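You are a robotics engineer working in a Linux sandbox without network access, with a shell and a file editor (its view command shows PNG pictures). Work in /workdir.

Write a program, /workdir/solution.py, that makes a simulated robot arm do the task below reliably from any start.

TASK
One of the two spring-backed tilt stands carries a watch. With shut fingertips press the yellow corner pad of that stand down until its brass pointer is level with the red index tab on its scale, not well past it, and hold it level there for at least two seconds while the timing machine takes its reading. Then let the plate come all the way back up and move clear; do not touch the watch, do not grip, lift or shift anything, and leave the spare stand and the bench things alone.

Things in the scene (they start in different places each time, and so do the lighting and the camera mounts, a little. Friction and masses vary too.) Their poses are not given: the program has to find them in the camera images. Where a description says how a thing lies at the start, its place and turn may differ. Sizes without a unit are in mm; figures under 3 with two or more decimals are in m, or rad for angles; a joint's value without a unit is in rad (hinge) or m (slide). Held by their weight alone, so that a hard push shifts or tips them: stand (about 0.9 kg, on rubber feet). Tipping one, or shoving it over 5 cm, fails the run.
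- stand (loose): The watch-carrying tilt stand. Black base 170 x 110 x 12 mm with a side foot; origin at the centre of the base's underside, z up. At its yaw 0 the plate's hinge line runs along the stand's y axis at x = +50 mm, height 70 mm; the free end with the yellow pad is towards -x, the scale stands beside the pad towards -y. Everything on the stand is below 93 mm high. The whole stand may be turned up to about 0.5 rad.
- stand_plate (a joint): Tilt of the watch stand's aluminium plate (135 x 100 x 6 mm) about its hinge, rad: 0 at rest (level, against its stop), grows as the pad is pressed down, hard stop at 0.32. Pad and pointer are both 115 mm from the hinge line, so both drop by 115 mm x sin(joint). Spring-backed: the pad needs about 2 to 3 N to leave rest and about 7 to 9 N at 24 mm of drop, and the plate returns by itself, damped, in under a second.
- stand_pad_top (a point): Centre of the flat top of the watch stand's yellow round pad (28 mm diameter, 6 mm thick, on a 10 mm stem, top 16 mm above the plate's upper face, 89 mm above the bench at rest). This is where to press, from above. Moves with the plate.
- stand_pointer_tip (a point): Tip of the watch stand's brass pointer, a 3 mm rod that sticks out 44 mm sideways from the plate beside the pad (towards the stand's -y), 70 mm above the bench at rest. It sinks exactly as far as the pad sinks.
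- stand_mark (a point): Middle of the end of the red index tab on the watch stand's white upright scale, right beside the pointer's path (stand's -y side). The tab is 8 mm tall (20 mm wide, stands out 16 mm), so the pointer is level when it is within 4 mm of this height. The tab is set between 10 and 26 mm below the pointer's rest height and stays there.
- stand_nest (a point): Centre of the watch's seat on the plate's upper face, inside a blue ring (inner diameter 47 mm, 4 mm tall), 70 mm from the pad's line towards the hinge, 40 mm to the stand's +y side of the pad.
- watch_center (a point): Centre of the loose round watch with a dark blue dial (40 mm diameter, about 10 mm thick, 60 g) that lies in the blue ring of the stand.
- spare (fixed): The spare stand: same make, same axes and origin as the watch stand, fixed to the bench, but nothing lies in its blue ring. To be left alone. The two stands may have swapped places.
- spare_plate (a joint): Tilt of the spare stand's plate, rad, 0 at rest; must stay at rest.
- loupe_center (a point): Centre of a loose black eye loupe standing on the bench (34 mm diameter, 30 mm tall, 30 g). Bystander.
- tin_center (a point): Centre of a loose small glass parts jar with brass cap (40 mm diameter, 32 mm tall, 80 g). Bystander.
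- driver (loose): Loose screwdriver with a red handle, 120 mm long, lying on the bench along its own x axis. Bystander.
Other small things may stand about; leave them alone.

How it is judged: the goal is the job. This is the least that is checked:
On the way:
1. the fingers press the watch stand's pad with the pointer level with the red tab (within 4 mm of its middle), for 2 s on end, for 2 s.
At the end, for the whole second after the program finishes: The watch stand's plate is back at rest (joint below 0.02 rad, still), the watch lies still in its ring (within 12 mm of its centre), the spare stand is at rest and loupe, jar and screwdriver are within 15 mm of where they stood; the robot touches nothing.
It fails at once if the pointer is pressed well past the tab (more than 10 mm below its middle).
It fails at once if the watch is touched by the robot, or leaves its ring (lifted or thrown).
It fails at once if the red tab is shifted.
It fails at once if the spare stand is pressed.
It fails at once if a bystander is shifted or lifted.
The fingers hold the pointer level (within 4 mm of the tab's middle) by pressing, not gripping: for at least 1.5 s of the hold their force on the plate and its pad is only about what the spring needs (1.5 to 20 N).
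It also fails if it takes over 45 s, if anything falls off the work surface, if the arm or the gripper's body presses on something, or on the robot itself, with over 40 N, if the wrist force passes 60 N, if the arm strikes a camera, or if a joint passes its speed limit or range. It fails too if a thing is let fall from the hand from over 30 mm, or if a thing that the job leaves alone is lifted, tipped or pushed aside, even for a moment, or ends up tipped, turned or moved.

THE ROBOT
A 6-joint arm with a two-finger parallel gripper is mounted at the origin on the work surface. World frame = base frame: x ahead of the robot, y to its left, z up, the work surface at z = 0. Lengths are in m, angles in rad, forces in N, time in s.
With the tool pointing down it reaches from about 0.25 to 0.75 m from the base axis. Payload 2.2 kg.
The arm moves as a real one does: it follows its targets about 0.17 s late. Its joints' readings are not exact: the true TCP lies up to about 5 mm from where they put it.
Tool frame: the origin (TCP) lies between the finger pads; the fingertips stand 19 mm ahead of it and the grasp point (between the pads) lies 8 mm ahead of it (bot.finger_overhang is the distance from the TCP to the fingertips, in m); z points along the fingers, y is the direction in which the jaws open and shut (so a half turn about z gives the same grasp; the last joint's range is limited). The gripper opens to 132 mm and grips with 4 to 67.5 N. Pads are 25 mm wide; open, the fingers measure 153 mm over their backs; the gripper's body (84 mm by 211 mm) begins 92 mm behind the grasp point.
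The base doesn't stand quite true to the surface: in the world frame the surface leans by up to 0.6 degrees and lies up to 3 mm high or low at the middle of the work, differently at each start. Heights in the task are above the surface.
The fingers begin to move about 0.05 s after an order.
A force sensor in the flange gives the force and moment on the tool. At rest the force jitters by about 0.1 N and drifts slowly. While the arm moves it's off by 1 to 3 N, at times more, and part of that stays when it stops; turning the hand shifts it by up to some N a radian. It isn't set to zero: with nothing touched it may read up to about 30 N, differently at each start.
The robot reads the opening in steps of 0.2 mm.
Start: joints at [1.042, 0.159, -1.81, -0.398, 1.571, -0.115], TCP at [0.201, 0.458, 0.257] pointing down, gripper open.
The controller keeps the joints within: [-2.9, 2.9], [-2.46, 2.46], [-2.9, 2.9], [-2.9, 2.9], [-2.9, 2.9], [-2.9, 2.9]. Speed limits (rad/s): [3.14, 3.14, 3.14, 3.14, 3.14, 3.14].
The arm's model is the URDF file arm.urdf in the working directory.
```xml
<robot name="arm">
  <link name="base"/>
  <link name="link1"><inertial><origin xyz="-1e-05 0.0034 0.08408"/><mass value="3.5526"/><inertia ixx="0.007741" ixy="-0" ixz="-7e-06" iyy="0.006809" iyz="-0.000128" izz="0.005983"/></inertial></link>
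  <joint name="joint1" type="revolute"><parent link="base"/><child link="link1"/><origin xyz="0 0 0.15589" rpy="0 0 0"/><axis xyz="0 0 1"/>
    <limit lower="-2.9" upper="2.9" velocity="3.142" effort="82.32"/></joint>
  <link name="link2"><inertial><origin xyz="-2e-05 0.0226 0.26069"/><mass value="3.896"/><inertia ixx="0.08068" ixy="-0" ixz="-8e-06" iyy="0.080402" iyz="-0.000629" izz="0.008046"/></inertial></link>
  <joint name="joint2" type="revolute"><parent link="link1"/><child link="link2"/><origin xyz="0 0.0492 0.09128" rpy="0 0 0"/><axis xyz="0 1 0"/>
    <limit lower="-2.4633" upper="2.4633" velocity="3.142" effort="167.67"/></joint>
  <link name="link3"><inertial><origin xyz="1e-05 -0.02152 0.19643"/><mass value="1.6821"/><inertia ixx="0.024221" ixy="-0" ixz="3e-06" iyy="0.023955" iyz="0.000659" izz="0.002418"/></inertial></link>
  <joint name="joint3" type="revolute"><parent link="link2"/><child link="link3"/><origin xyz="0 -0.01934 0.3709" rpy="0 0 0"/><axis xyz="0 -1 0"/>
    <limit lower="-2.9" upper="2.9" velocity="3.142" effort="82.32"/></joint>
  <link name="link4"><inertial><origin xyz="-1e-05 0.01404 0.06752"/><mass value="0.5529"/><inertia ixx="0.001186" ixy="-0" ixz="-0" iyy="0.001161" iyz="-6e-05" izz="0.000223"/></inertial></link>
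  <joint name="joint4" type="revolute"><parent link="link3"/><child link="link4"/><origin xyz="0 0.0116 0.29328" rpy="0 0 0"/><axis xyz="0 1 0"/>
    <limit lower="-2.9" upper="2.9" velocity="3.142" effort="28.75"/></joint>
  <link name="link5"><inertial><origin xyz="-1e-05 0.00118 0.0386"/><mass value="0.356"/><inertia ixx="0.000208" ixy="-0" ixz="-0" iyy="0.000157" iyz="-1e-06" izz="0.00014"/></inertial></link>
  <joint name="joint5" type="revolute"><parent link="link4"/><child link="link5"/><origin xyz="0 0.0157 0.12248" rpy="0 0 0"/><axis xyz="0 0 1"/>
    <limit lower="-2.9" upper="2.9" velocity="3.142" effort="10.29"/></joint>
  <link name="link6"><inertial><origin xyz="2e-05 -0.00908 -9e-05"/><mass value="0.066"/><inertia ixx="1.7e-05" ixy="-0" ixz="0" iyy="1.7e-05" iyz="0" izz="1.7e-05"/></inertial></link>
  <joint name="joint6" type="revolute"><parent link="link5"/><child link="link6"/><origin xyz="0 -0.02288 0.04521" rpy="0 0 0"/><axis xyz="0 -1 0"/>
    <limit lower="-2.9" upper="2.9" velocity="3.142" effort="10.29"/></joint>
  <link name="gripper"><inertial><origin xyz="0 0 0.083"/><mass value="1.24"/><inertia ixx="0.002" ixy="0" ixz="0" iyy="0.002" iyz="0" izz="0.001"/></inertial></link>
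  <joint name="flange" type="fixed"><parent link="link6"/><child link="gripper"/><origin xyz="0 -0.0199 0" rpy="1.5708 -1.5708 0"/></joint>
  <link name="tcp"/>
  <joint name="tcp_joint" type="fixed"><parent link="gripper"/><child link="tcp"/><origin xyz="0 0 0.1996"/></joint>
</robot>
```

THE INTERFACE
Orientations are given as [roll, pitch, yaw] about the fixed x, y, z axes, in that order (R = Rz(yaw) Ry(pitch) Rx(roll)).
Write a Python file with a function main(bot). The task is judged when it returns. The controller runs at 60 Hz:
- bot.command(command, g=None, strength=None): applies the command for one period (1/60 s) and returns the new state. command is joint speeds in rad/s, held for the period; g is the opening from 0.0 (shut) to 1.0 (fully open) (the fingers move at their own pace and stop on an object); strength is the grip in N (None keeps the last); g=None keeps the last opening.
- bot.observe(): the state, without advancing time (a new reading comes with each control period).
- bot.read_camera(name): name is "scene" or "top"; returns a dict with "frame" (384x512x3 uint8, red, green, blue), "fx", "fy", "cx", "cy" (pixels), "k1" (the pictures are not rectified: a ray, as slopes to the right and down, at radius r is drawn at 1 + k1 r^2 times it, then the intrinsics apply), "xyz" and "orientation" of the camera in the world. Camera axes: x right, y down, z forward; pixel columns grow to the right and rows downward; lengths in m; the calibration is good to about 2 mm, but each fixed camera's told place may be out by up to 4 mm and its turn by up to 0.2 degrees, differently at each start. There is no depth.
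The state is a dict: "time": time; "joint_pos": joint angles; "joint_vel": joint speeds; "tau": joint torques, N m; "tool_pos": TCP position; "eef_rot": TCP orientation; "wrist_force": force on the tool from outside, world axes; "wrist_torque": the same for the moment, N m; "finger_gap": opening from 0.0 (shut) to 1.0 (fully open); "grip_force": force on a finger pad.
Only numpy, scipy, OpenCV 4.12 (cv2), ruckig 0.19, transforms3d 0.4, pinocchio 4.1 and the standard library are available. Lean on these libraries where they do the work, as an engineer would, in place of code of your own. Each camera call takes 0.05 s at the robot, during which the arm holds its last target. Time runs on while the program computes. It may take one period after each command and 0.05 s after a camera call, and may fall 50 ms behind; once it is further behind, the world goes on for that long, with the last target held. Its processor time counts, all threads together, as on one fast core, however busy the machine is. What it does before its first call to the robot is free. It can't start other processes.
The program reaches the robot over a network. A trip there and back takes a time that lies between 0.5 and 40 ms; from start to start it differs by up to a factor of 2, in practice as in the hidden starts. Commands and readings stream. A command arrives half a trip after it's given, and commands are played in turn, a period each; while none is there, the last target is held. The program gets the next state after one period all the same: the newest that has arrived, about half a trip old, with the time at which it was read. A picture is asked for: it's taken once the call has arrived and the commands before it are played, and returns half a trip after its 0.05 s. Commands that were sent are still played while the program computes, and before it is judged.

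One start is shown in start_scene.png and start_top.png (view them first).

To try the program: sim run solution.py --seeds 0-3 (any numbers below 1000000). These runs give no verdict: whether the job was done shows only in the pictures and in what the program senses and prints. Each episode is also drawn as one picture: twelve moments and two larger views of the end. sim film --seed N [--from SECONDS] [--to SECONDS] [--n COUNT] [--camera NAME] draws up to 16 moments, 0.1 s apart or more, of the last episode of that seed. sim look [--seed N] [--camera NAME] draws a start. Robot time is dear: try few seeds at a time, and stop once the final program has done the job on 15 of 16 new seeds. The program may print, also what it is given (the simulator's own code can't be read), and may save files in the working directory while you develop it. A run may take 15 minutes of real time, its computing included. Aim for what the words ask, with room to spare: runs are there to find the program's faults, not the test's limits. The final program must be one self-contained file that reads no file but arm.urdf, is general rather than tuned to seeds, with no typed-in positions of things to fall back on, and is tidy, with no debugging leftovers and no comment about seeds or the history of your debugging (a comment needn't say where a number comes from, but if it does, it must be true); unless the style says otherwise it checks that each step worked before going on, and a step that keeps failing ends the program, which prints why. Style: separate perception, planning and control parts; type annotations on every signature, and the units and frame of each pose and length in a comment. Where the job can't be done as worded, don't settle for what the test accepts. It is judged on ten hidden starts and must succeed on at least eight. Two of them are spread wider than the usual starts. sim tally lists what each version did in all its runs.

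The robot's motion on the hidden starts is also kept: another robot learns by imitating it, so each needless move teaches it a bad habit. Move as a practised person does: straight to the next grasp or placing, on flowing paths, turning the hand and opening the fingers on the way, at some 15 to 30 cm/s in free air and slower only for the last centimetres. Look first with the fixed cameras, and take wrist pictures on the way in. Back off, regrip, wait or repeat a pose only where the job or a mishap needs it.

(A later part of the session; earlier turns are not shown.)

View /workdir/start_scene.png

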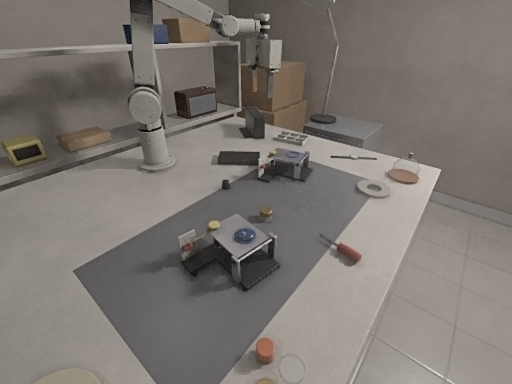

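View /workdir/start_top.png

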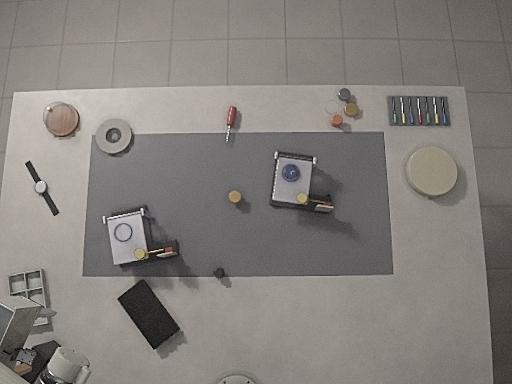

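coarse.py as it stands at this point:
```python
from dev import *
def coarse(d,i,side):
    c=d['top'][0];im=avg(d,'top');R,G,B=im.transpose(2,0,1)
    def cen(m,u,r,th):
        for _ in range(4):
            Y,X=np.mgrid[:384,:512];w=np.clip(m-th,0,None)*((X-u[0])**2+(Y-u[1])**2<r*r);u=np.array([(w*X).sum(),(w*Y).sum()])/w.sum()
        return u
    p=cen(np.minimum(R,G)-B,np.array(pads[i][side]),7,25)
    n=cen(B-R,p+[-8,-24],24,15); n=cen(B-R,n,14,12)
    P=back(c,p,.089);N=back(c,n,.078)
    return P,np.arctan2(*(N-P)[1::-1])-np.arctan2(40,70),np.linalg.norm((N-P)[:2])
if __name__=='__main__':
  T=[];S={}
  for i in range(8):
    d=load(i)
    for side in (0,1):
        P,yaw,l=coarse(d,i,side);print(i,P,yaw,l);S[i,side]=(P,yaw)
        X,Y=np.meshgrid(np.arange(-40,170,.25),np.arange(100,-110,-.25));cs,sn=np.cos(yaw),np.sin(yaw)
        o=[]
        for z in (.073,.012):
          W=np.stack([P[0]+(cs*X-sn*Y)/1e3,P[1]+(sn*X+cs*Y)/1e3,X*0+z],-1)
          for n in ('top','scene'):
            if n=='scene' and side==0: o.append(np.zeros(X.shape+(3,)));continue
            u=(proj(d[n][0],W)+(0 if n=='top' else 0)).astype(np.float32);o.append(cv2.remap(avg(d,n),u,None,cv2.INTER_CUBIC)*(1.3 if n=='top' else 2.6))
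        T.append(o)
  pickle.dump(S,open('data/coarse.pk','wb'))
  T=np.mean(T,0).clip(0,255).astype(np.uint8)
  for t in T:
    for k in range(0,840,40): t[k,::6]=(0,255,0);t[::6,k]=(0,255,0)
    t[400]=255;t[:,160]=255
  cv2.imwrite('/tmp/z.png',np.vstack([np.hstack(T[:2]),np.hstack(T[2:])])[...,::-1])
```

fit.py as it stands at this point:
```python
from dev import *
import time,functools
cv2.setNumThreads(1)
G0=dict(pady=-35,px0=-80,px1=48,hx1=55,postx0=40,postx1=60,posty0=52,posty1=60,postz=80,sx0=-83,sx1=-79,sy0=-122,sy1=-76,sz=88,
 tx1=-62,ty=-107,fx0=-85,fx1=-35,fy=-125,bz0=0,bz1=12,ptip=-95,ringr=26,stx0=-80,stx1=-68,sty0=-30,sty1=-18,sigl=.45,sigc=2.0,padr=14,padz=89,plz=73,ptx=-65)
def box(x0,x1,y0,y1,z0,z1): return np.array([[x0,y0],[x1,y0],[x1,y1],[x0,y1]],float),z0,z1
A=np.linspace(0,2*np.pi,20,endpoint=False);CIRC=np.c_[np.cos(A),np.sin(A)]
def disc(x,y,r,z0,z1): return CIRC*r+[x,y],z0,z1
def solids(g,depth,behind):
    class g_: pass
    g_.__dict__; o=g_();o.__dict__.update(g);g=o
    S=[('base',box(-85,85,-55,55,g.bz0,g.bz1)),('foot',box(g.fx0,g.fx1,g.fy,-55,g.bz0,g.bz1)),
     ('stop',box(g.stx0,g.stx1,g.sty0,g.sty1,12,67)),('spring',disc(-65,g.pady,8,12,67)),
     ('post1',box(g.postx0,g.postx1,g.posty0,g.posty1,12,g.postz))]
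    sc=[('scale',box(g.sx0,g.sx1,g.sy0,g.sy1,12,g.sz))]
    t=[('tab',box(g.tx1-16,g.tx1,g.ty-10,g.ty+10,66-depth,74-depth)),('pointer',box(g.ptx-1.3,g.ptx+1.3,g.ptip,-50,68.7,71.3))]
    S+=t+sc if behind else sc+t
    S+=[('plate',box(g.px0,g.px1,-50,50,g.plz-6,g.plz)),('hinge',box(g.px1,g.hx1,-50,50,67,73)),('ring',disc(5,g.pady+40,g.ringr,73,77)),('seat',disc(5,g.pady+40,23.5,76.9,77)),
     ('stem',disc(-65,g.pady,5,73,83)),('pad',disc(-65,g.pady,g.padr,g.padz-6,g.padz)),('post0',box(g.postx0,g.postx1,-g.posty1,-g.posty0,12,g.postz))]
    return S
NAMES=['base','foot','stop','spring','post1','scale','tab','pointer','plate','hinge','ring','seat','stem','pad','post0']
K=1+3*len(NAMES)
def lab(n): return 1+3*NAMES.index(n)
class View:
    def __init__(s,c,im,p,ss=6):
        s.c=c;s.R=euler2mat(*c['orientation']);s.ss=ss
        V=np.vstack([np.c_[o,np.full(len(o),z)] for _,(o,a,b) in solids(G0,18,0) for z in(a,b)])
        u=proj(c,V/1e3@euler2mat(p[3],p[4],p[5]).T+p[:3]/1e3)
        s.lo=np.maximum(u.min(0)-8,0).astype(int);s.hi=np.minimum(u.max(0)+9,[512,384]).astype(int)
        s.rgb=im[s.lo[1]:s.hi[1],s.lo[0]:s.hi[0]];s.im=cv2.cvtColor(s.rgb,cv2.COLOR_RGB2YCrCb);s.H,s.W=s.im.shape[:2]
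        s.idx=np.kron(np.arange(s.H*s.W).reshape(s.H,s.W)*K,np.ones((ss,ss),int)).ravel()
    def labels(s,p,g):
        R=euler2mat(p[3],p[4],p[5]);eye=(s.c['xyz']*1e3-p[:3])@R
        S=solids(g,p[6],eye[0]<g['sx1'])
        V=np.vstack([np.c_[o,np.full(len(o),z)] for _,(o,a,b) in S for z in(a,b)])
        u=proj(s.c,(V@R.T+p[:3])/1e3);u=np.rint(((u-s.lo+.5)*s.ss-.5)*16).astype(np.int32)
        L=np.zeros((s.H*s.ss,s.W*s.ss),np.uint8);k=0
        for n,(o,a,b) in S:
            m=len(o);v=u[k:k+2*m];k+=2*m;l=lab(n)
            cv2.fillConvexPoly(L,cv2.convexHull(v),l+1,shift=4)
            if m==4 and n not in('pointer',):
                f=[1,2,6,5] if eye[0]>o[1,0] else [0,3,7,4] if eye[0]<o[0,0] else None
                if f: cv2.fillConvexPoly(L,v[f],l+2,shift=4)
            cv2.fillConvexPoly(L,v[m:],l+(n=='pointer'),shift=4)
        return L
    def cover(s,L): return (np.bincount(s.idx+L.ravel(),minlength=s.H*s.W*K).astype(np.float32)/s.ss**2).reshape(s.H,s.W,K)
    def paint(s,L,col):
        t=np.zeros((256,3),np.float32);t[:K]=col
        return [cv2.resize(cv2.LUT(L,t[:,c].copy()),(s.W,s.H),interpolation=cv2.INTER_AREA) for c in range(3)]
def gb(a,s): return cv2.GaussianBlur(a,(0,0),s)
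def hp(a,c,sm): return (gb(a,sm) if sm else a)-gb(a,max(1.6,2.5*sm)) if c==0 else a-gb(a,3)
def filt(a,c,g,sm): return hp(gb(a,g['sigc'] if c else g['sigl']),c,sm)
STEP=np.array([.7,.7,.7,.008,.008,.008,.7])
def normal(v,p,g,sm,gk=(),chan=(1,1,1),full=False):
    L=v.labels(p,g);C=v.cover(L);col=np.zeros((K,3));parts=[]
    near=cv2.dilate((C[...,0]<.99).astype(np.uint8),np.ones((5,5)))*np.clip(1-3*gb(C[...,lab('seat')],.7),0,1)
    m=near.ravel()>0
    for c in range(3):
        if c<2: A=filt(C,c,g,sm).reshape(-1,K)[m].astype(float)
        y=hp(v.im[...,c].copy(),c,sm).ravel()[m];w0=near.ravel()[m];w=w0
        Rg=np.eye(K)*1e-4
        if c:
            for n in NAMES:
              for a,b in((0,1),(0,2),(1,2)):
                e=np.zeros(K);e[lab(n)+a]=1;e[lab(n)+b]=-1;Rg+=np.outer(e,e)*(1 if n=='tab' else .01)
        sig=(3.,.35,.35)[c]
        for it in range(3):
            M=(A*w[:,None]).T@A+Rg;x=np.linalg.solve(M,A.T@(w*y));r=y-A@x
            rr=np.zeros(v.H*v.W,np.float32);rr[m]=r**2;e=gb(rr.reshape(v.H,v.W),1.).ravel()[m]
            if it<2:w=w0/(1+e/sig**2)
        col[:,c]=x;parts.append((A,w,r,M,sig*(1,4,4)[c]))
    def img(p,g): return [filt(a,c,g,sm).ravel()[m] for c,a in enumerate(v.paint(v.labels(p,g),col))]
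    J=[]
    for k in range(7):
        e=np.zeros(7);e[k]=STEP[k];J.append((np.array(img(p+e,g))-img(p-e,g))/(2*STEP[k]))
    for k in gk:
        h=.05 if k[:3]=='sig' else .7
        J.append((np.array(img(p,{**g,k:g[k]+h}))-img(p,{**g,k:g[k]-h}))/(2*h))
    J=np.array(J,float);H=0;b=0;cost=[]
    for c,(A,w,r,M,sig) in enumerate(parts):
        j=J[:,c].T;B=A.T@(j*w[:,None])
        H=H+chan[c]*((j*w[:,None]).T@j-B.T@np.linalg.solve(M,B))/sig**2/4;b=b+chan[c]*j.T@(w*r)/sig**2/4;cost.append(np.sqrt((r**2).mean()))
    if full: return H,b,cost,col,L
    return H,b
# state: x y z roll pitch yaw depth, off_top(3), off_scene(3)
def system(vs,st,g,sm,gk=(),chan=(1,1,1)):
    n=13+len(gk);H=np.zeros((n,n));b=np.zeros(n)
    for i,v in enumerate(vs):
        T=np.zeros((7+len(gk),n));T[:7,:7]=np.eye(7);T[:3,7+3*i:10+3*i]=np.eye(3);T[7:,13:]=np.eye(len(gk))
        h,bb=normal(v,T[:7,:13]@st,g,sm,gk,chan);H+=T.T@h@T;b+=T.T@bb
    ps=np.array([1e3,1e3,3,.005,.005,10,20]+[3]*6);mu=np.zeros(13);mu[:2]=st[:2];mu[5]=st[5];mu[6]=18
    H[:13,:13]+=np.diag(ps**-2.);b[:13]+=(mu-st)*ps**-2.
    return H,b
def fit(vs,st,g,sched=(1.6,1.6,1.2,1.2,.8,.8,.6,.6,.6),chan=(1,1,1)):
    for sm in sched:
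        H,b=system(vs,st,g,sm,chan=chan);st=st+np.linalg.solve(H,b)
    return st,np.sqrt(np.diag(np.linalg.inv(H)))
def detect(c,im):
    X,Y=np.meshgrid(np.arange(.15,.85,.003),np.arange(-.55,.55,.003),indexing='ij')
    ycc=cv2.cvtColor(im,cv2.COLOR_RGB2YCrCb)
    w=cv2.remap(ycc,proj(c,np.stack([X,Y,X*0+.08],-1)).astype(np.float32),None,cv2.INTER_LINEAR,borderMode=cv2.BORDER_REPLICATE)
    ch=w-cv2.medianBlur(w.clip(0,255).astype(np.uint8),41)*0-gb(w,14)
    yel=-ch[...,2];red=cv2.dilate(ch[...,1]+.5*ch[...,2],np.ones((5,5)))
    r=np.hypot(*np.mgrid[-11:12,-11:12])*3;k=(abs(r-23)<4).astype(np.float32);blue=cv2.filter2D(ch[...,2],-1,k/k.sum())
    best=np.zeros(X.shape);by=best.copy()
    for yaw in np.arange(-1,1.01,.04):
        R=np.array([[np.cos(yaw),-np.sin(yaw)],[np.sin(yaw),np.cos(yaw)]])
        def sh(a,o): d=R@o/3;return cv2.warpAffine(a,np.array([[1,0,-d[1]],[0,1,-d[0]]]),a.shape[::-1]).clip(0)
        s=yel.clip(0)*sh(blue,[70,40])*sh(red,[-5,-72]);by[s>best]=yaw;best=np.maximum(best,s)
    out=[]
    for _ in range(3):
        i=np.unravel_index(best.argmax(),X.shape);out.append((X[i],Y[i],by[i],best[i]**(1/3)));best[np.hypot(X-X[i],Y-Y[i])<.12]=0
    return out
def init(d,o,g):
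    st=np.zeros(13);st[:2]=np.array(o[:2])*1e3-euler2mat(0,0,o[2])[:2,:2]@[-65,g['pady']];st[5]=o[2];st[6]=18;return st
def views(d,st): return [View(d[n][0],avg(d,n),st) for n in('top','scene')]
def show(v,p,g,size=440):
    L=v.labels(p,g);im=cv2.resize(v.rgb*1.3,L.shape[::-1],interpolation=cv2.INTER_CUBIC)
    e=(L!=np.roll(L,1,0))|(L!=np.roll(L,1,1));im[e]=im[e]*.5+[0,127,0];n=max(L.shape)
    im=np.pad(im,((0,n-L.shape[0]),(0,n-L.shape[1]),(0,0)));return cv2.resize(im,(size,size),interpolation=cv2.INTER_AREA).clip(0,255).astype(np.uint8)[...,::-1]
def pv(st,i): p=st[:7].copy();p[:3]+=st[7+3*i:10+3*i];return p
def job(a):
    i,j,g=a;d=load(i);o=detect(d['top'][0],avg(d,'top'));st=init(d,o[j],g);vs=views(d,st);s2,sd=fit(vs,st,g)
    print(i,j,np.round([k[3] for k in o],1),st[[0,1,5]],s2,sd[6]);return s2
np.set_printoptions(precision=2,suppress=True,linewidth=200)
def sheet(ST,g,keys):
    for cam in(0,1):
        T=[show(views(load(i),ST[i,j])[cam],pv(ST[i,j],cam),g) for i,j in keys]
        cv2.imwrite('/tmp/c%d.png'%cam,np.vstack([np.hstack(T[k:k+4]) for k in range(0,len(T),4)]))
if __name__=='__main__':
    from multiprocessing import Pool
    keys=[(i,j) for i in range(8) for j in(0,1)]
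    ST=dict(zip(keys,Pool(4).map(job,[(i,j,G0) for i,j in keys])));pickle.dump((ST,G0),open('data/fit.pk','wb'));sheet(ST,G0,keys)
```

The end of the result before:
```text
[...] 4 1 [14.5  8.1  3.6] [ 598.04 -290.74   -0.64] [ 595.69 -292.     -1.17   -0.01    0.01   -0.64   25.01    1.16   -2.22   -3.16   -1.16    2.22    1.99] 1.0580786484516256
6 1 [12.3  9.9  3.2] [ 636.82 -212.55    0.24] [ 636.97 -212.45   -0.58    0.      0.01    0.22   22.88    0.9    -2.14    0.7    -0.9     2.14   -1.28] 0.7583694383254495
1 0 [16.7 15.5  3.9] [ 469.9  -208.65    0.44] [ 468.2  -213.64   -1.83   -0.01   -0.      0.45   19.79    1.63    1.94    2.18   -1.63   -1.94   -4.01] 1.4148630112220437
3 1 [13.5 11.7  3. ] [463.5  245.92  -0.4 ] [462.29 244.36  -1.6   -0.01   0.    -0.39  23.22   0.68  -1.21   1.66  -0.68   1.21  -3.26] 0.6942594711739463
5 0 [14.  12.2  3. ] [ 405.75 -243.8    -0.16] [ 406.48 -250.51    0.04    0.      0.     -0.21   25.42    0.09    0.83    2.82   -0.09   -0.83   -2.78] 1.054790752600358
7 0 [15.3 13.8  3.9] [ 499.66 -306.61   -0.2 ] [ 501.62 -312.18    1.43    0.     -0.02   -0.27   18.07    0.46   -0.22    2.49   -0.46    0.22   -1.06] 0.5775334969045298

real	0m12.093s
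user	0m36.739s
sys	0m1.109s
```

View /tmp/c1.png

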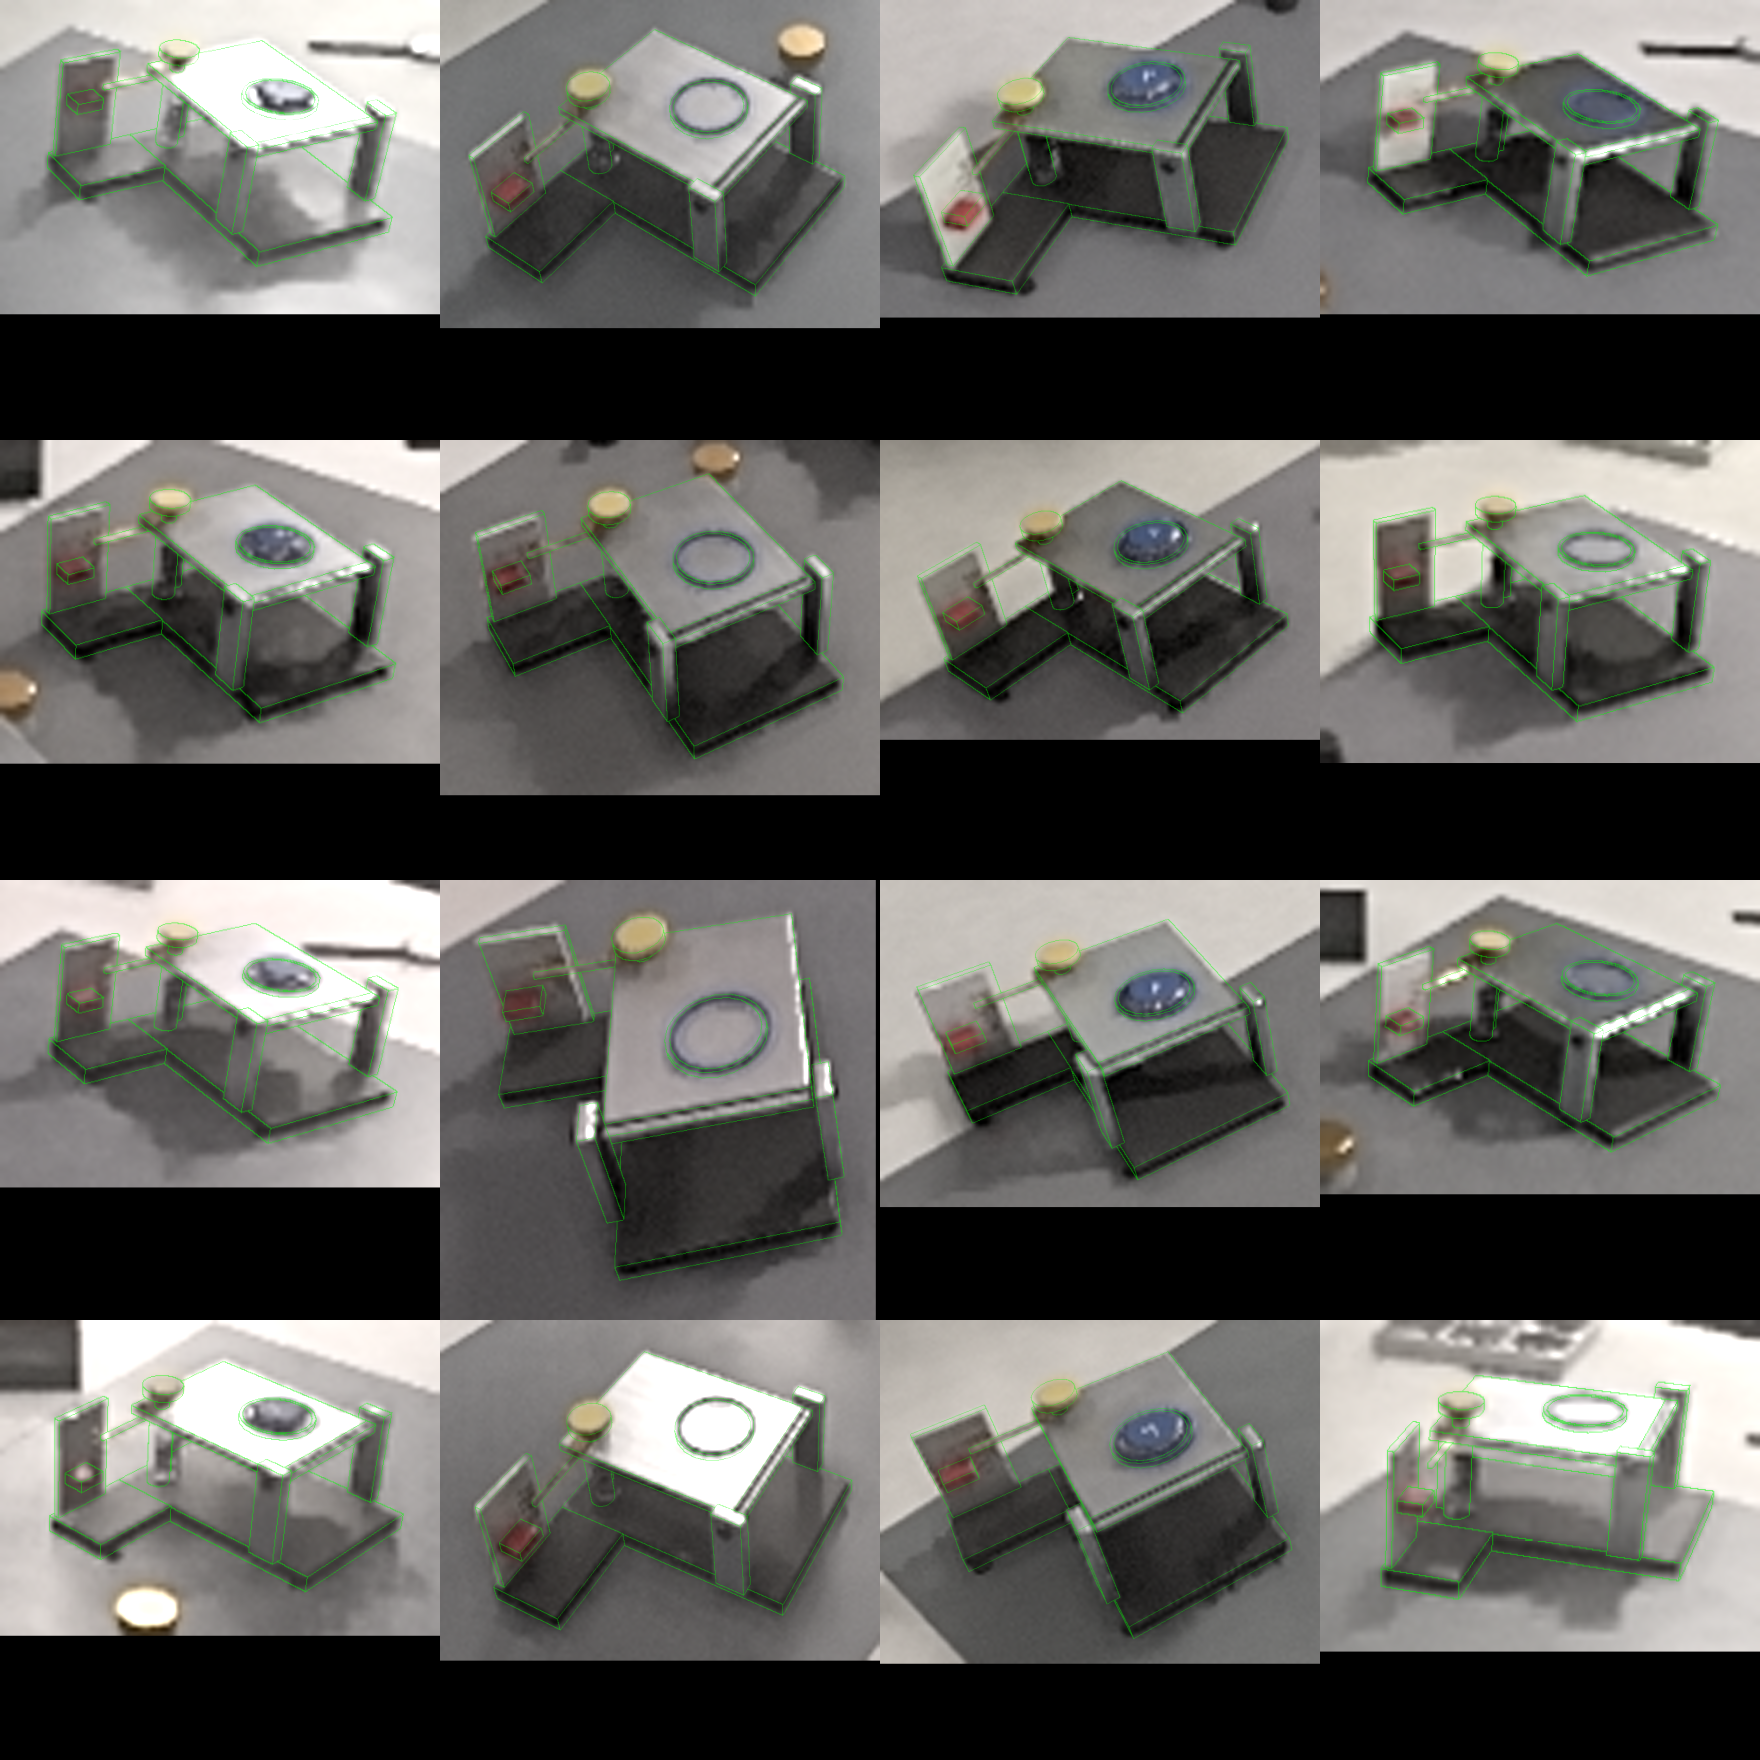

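```bash
cd /workdir; cat > geo.py <<'E'
from fit import *
from multiprocessing import Pool
ST,g=pickle.load(open('data/fit.pk','rb'));g={**G0,**g};keys=list(ST);gk=list(g)
def j2(a):
    k,st,g=a;return system(views(load(k[0]),st),st,g,.6,gk)
P=Pool(4)
for it in range(12):
    R=P.map(j2,[(k,ST[k],g) for k in keys]);Hg=np.eye(len(gk))*1.;bg=np.zeros(len(gk))
    for H,b in R:
        X=np.linalg.solve(H[:13,:13],H[:13,13:]);Hg+=H[13:,13:]-H[13:,:13]@X;bg+=b[13:]-X.T@b[:13]
    dg=np.linalg.solve(Hg,bg)*1.4
    for k,(H,b) in zip(keys,R): ST[k]=ST[k]+1.3*np.linalg.solve(H[:13,:13],b[:13]-H[:13,13:]@dg/1.3)
    g={k:g[k]+x for k,x in zip(gk,dg)};g['sigl']=max(g['sigl'],.3)
    if it%4==3: print({k:round(float(v),1 if k[:3]!='sig' else 2) for k,v in g.items()})
for k in keys: print(k,ST[k]*[1,1,1,1e3,1e3,1,1,1,1,1,1,1,1])
pickle.dump((ST,g),open('data/fit.pk','wb'));sheet(ST,g,keys)
E
export OMP_NUM_THREADS=1 OPENBLAS_NUM_THREADS=1; time python geo.py
```

View /tmp/c0.png

```text
{'pady': -32.5, 'px0': -79.2, 'px1': 50.1, 'hx1': 54.3, 'postx0': 40.4, 'postx1': 60.6, 'posty0': 53.0, 'posty1': 59.2, 'postz': 78.2, 'sx0': -81.3, 'sx1': -77.3, 'sy0': -122.1, 'sy1': -79.7, 'sz': 86.8, 'tx1': -61.1, 'ty': -107.8, 'fx0': -84.4, 'fx1': -34.5, 'fy': -125.0, 'bz0': 0.7, 'bz1': 9.0, 'ptip': -94.7, 'ringr': 26.6, 'stx0': -80.8, 'stx1': -68.5, 'sty0': -28.8, 'sty1': -16.9, 'sigl': 0.45, 'sigc': 1.86, 'padr': 14.0, 'padz': 87.7, 'plz': 71.3, 'ptx': -64.9}
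{'pady': -32.5, 'px0': -79.3, 'px1': 50.4, 'hx1': 54.1, 'postx0': 40.5, 'postx1': 60.5, 'posty0': 52.9, 'posty1': 59.2, 'postz': 77.8, 'sx0': -81.3, 'sx1': -77.3, 'sy0': -122.1, 'sy1': -79.6, 'sz': 86.6, 'tx1': -61.1, 'ty': -107.7, 'fx0': -84.4, 'fx1': -34.5, 'fy': -124.9, 'bz0': 0.6, 'bz1': 8.7, 'ptip': -94.6, 'ringr': 26.6, 'stx0': -80.8, 'stx1': -68.8, 'sty0': -28.4, 'sty1': -16.1, 'sigl': 0.46, 'sigc': 1.86, 'padr': 13.9, 'padz': 87.3, 'plz': 70.9, 'ptx': -64.9}
{'pady': -32.4, 'px0': -79.2, 'px1': 50.5, 'hx1': 54.1, 'postx0': 40.4, 'postx1': 60.5, 'posty0': 52.9, 'posty1': 59.1, 'postz': 77.8, 'sx0': -81.2, 'sx1': -77.3, 'sy0': -122.0, 'sy1': -79.5, 'sz': 86.4, 'tx1': -61.0, 'ty': -107.7, 'fx0': -84.2, 'fx1': -34.4, 'fy': -124.8, 'bz0': 0.7, 'bz1': 8.8, 'ptip': -94.6, 'ringr': 26.6, 'stx0': -81.1, 'stx1': -68.9, 'sty0': -28.6, 'sty1': -16.0, 'sigl': 0.47, 'sigc': 1.86, 'padr': 13.9, 'padz': 87.4, 'plz': 70.9, 'ptx': -64.9}
(0, 0) [607.52 315.3    5.09  10.87   2.6   -0.49  10.26   3.17  -0.13  -0.68  -3.17   0.13   5.77]
(0, 1) [ 604.43 -172.64    1.7     8.58   -2.1     0.09   22.65    4.23    0.2    -1.25   -4.23   -0.2     2.94]
(1, 0) [ 468.38 -214.99   -1.64    1.3     5.01    0.45   23.48    0.61    2.56    0.42   -0.61   -2.56   -2.06]
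(1, 1) [606.43 288.05  -2.33  -5.25   8.18  -0.46  15.41  -0.32   0.9   -0.48   0.32  -0.9   -1.85]
(2, 0) [593.23 201.96   2.27   1.63  -3.95  -0.41  22.08   2.9   -1.4    2.6   -2.9    1.4   -0.32]
(2, 1) [ 628.11 -122.77   -0.67    5.09   -5.93   -0.35   17.93    3.72   -1.1     0.48   -3.72    1.1    -1.15]
(3, 0) [ 433.29 -209.22   -2.26   -4.45  -10.05    0.08   20.27    2.23   -1.63    2.9    -2.23    1.63   -5.16]
(3, 1) [462.25 244.61  -0.75   0.55  -6.98  -0.39  23.05   0.67  -1.01   1.88  -0.67   1.01  -2.63]
(4, 0) [593.31 349.45   2.92 -11.61   2.96  -0.42  24.55   0.99  -2.83   1.    -0.99   2.83   1.93]
(4, 1) [ 595.22 -292.04   -0.76   -3.56    1.13   -0.65   26.84    1.89   -2.44   -3.8    -1.89    2.44    3.04]
(5, 0) [ 405.77 -251.7    -0.29    3.24    2.88   -0.21   26.74    0.52    1.24    2.75   -0.52   -1.24   -3.04]
(5, 1) [558.59 242.15  -0.47  -1.98   4.04  -0.23  24.7    1.38  -1.95   0.76  -1.38   1.95  -1.22]
(6, 0) [550.41 207.3    3.29  -6.65   3.32  -0.12  28.18  -0.73  -1.65   1.41   0.73   1.65   1.88]
(6, 1) [ 636.85 -213.15    0.71    0.32   -0.68    0.21   24.53    0.78   -2.08    0.62   -0.78    2.08    0.09]
(7, 0) [ 500.41 -312.75   -0.16    0.34   -9.34   -0.28   18.81    0.73   -1.27   -0.24   -0.73    1.27    0.07]
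(7, 1) [490.2  368.87   1.91  -0.55 -11.8    0.25  19.61  -0.43  -0.9   -1.69   0.43   0.9    3.6 ]

real	0m47.663s
user	2m42.782s
sys	0m2.118s
```

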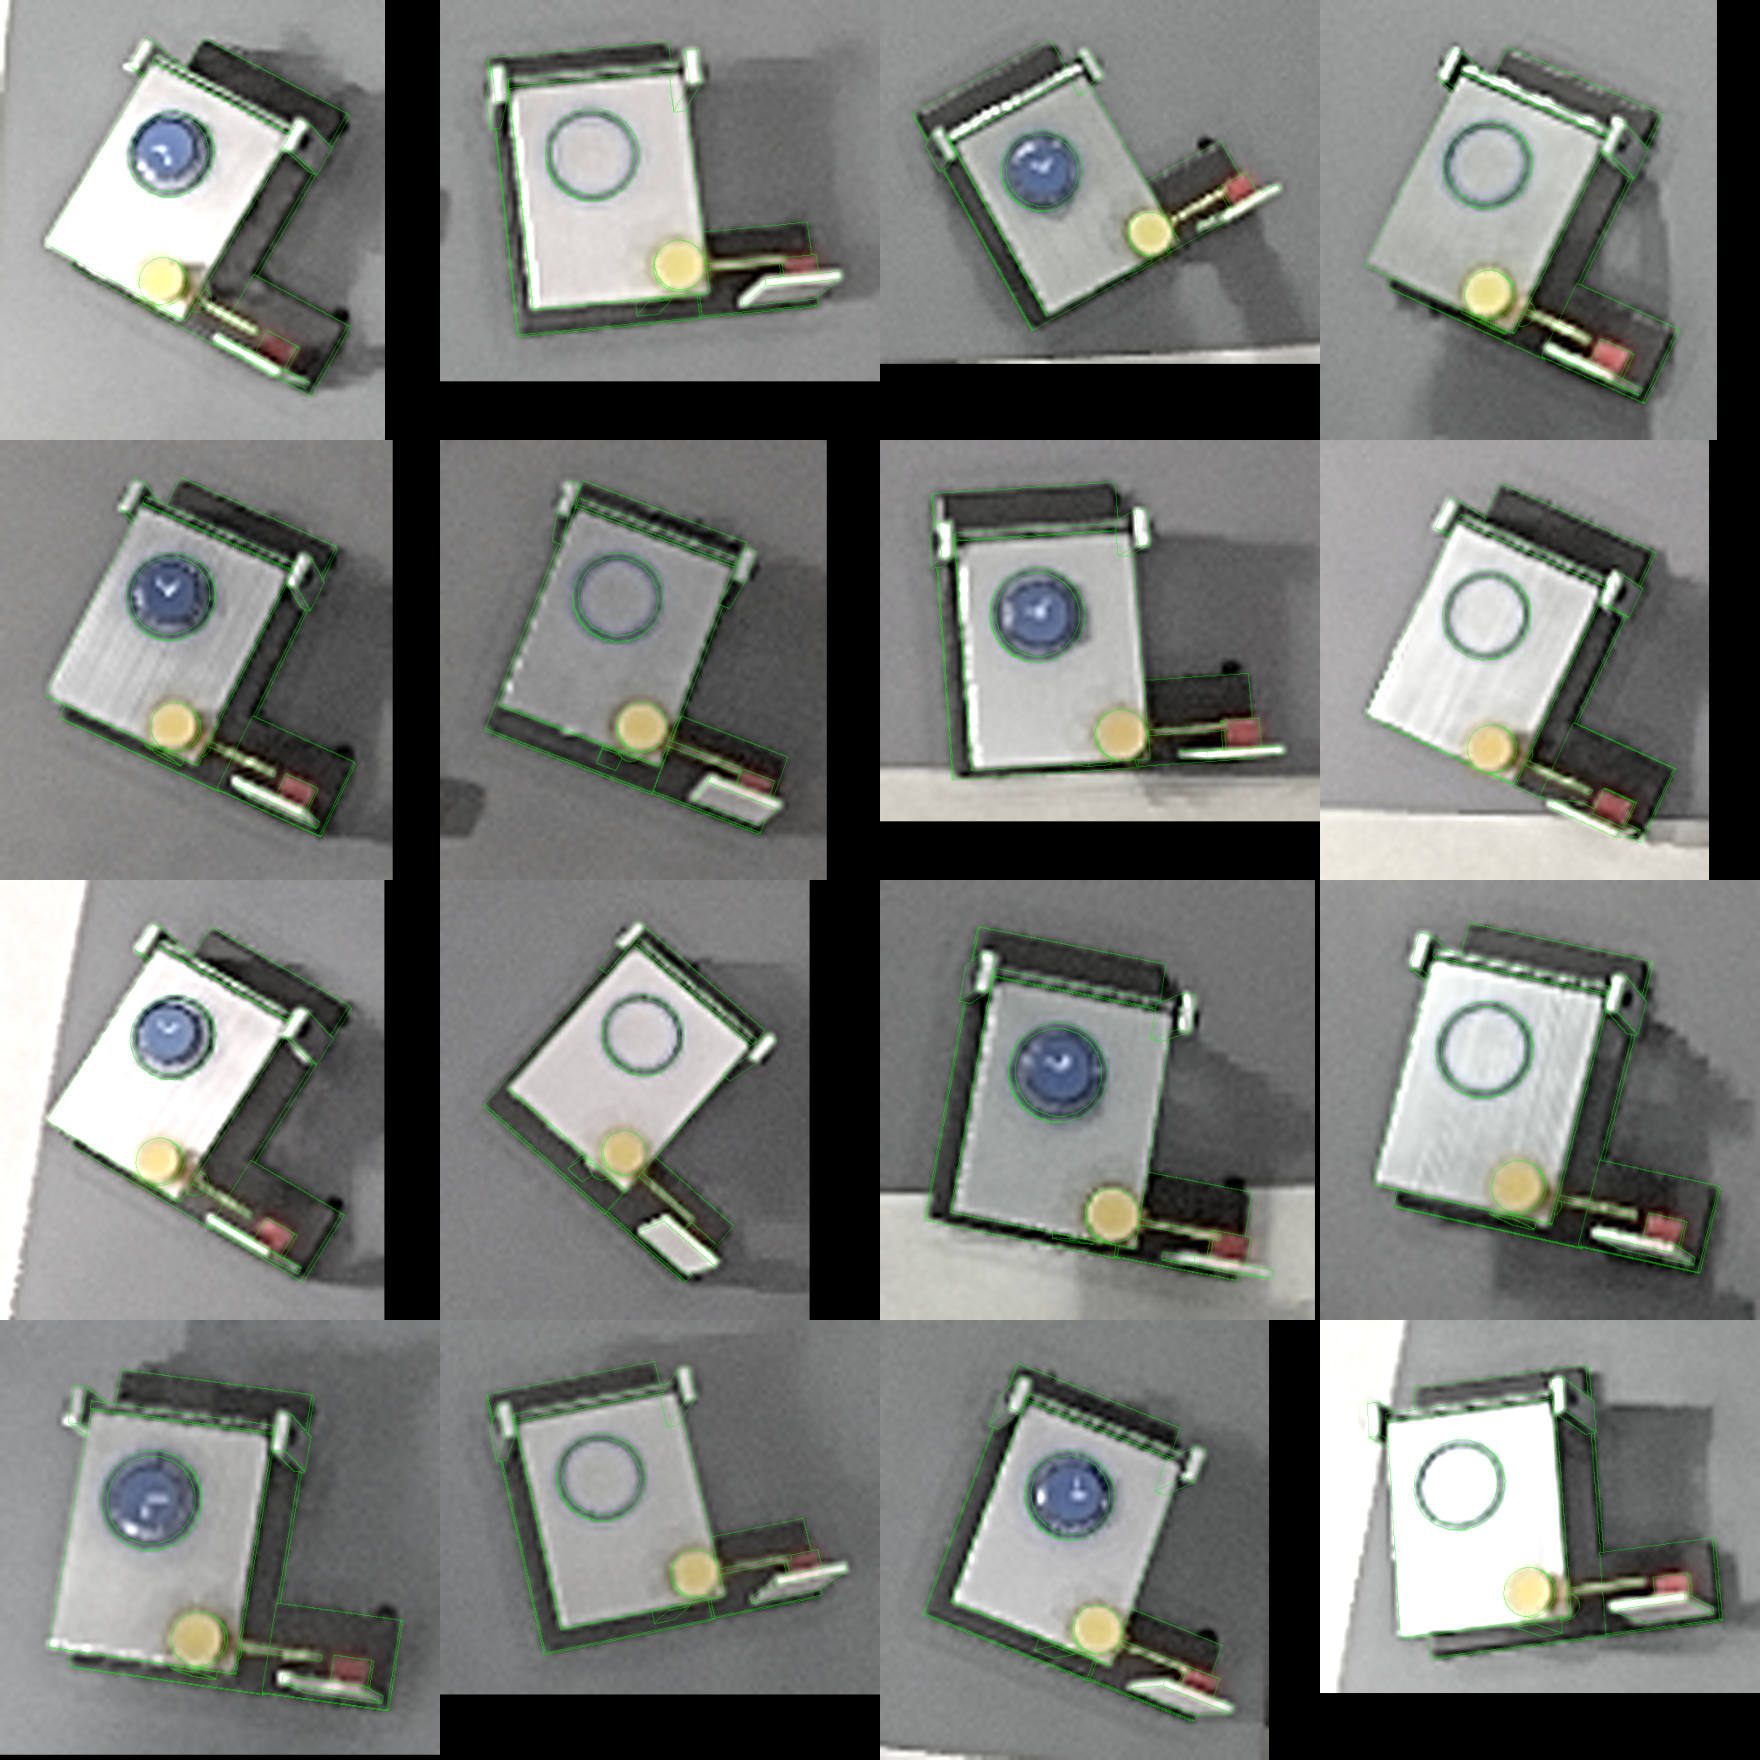

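```bash
cd /workdir; sed -i "s/ptx=-65)/ptx=-65,ptz=70,ringz=77,ringi=23.5,hz=73)/; s/g.ptip,-50,68.7,71.3/g.ptip,-50,g.ptz-1.3,g.ptz+1.3/; s/g.ringr,73,77/g.ringr,73,g.ringz/; s/23.5,76.9,77/g.ringi,g.ringz-.1,g.ringz/; s/-50,50,67,73)/-50,50,67,g.hz)/" fit.py
python - <<'E'
import pickle
ST,g=pickle.load(open('/workdir/data/fit.pk','rb'))
for k in 'postz sz bz0 bz1'.split(): g[k]+=2
g.update(plz=73,padz=89,ptx=-65,padr=14)
for k in ST: ST[k][2]-=2;ST[k][6]-=2
pickle.dump((ST,g),open('/workdir/data/fit.pk','wb'))
E
sed -i "s/gk=list(g)/gk=[k for k in g if k not in ('plz','padz','padr')]/; s/g={k:g\[k\]+x for k,x in zip(gk,dg)}/g={**g,**{k:g[k]+x for k,x in zip(gk,dg)}}/" geo.py
export OMP_NUM_THREADS=1 OPENBLAS_NUM_THREADS=1; time python geo.py
cat > cues.py <<'E'
from fit import *
ST,g=pickle.load(open('data/fit.pk','rb'));T=[]
for k,st in ST.items():
    vs=views(load(k[0]),st);o=[]
    for cam,ch in((1,(1,0,0)),(1,(0,1,0)),(0,(1,1,1))):
        p=pv(st,cam)
        for _ in range(5):
            H,b,cost,col,L=normal(vs[cam],p,g,.6,chan=ch,full=True);p[6]+=b[6]/(H[6,6]+.02)
        o+=[p[6]]
        if ch==(0,1,0): cc=col[lab('tab'):lab('tab')+3].T.ravel()[:6];cs=cost
    print(k,round(st[6],1),np.array(o),cc,np.array(cs))
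    v=vs[1];p=pv(st,1);L=v.labels(p,g);u=proj(v.c,(euler2mat(*p[3:6])@[-70,-95,55]+p[:3])/1e3)-v.lo;w=11 if st[1]>0 else 17
    f=220/(2*w);M=np.array([[f,0,110-f*u[0]],[0,f,110-f*u[1]]])
    a=cv2.warpAffine(v.rgb*1.5,M,(220,220),flags=cv2.INTER_NEAREST);M2=M.copy();M2[:,:2]/=v.ss;M2[:,2]+=f*(.5/v.ss-.5)
    L=cv2.warpAffine(L,M2,(220,220),flags=cv2.INTER_NEAREST);b=a.copy();b[(L!=np.roll(L,1,0))|(L!=np.roll(L,1,1))]=(0,255,0);T.append(np.hstack([a,b]))
cv2.imwrite('/tmp/z.png',np.vstack([np.hstack(T[i:i+4]) for i in range(0,16,4)]).clip(0,255).astype(np.uint8)[...,::-1])
E
python cues.py
```

View /tmp/z.png

```text
{'pady': -32.3, 'px0': -79.2, 'px1': 50.8, 'hx1': 53.7, 'postx0': 40.5, 'postx1': 60.5, 'posty0': 52.9, 'posty1': 59.2, 'postz': 79.8, 'sx0': -81.2, 'sx1': -77.6, 'sy0': -122.0, 'sy1': -79.4, 'sz': 87.9, 'tx1': -61.2, 'ty': -107.6, 'fx0': -84.2, 'fx1': -34.3, 'fy': -125.0, 'bz0': 2.3, 'bz1': 10.3, 'ptip': -94.3, 'ringr': 26.4, 'stx0': -80.7, 'stx1': -70.1, 'sty0': -28.3, 'sty1': -15.5, 'sigl': 0.47, 'sigc': 1.86, 'padr': 14.0, 'padz': 89.0, 'plz': 73.0, 'ptx': -65.0, 'ptz': 70.7, 'ringz': 76.3, 'ringi': 22.6, 'hz': 75.8}
{'pady': -32.3, 'px0': -79.2, 'px1': 50.9, 'hx1': 53.6, 'postx0': 40.4, 'postx1': 60.5, 'posty0': 53.0, 'posty1': 59.1, 'postz': 79.8, 'sx0': -81.2, 'sx1': -77.6, 'sy0': -122.0, 'sy1': -79.4, 'sz': 87.9, 'tx1': -61.1, 'ty': -107.6, 'fx0': -84.2, 'fx1': -34.2, 'fy': -125.0, 'bz0': 2.5, 'bz1': 10.3, 'ptip': -94.4, 'ringr': 26.5, 'stx0': -80.6, 'stx1': -71.9, 'sty0': -28.3, 'sty1': -15.2, 'sigl': 0.47, 'sigc': 1.86, 'padr': 14.0, 'padz': 89.0, 'plz': 73.0, 'ptx': -65.0, 'ptz': 70.7, 'ringz': 76.1, 'ringi': 22.5, 'hz': 76.0}
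{'pady': -32.3, 'px0': -79.1, 'px1': 50.9, 'hx1': 53.6, 'postx0': 40.4, 'postx1': 60.5, 'posty0': 53.0, 'posty1': 59.2, 'postz': 79.8, 'sx0': -81.3, 'sx1': -77.6, 'sy0': -122.0, 'sy1': -79.3, 'sz': 87.8, 'tx1': -61.2, 'ty': -107.6, 'fx0': -84.2, 'fx1': -34.2, 'fy': -124.9, 'bz0': 2.6, 'bz1': 10.3, 'ptip': -94.5, 'ringr': 26.5, 'stx0': -80.7, 'stx1': -71.7, 'sty0': -28.3, 'sty1': -15.3, 'sigl': 0.47, 'sigc': 1.86, 'padr': 14.0, 'padz': 89.0, 'plz': 73.0, 'ptx': -65.0, 'ptz': 70.7, 'ringz': 76.1, 'ringi': 22.3, 'hz': 76.1}
(0, 0) [607.43 314.44   4.31   7.17   5.37  -0.49   8.66   2.76   0.19  -0.83  -2.76  -0.19   5.14]
(0, 1) [ 604.3  -172.79    0.29    6.47    1.65    0.09   21.26    4.21    0.11   -2.18   -4.21   -0.11    2.46]
(1, 0) [ 468.77 -215.32   -2.06    1.53    9.17    0.45   22.42   -0.14    2.88   -0.28    0.14   -2.88   -1.78]
(1, 1) [606.2  288.04  -3.99 -10.36  10.42  -0.45  14.41  -0.17   1.03  -1.97   0.17  -1.03  -2.02]
(2, 0) [593.04 202.22   0.91   1.45  -3.49  -0.41  20.67   3.16  -1.66   1.9   -3.16   1.66  -0.99]
(2, 1) [ 627.71 -122.64   -2.44    3.15   -1.03   -0.35   16.57    4.05   -1.43   -0.48   -4.05    1.43   -1.96]
(3, 0) [ 434.22 -210.17   -4.33   -6.11  -12.01    0.08   18.56    1.62   -1.6    -0.81   -1.62    1.6    -3.52]
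(3, 1) [461.37 246.34  -3.1    1.09  -7.59  -0.39  21.66   1.82  -2.11   0.32  -1.82   2.11  -3.42]
(4, 0) [593.68 349.66   0.96 -10.72   3.97  -0.42  23.11   1.14  -2.1   -1.69  -1.14   2.1    2.64]
(4, 1) [ 595.41 -292.23   -2.29   -3.94    5.66   -0.65   25.41    1.9    -2.52   -5.29   -1.9     2.52    3.  ]
(5, 0) [ 405.58 -251.9    -1.92    1.98    6.12   -0.21   25.28    0.44    1.11    1.33   -0.44   -1.11   -3.25]
(5, 1) [559.67 240.35  -0.97  -3.96   1.89  -0.23  23.94   0.57  -0.12  -1.41  -0.57   0.12   0.43]
(6, 0) [550.06 207.41   2.18  -7.27   5.7   -0.12  26.63  -0.63  -1.97   1.42   0.63   1.97   0.76]
(6, 1) [ 637.06 -213.57   -1.07   -1.64    1.49    0.21   23.03    0.86   -2.19   -1.18   -0.86    2.19    0.11]
(7, 0) [ 500.63 -313.22   -1.62   -2.65   -6.85   -0.28   17.29    0.52   -1.28   -1.58   -0.52    1.28   -0.04]
(7, 1) [490.53 368.56   0.46   0.69  -9.97   0.25  17.93  -0.69  -0.09  -3.51   0.69   0.09   3.97]
(0, 0) 8.7 [9.51 9.25 6.62] [-44.84 -50.49 -45.34   6.89   6.84   6.95] [6.53 0.22 0.29]
(0, 1) 21.3 [21.49 19.42 21.5 ] [-32.42 -55.95 -50.58  16.34  16.21  16.19] [3.64 0.23 0.23]
(1, 0) 22.4 [22.51 23.06 21.26] [19.   -8.85 42.42 26.99 26.71 26.93] [4.6  0.33 0.31]
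(1, 1) 14.4 [15.6  14.53 10.82] [54.35 10.56 65.63 23.28 23.19 23.28] [6.56 0.21 0.26]
(2, 0) 20.7 [21.17 18.72 18.42] [-12.38 -39.55 -36.37  16.59  16.71  16.51] [5.31 0.2  0.23]
(2, 1) 16.6 [16.8  16.15 15.29] [-16.69 -39.36 -39.3   17.    16.95  16.78] [3.69 0.3  0.35]
(3, 0) 18.6 [21.14 18.24 16.58] [ -2.41 -17.87  -4.51  21.97  21.8   22.01] [5.3  0.23 0.27]
(3, 1) 21.7 [21.99 18.59 21.82] [-27.19 -61.23 -53.24  18.27  18.23  18.25] [6.87 0.19 0.25]
(4, 0) 23.1 [23.83 20.52 18.92] [ 15.72 -12.97  -5.61  15.14  15.14  15.13] [7.4  0.24 0.25]
(4, 1) 25.4 [25.24 25.54 30.1 ] [-80.73 -74.26 -78.59  11.9   11.81  12.05] [5.61 0.19 0.18]
(5, 0) 25.3 [23.34 25.31 27.87] [   8.52 -275.83   13.98   24.71   24.73   24.74] [4.41 0.19 0.25]
(5, 1) 23.9 [24.41 23.78 23.41] [-10.81 -45.34   9.01  19.4   19.31  19.47] [7.34 0.21 0.28]
(6, 0) 26.6 [27.36 26.09 22.09] [-42.21 -86.53 -84.35   6.49   6.55   6.36] [6.79 0.2  0.17]
(6, 1) 23.0 [23.17 22.83 21.91] [-32.75 -53.63 -48.91  15.52  15.26  15.34] [4.23 0.3  0.27]
(7, 0) 17.3 [17.62 15.84 16.47] [-56.69 206.8  -72.4   18.21  18.1   17.98] [4.23 0.2  0.23]
(7, 1) 17.9 [17.84 16.13 19.  ] [ 28.37 -31.24   3.76  15.74  15.72  15.71] [7.04 0.17 0.21]

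real	0m48.084s
user	2m43.849s
sys	0m2.301s
```

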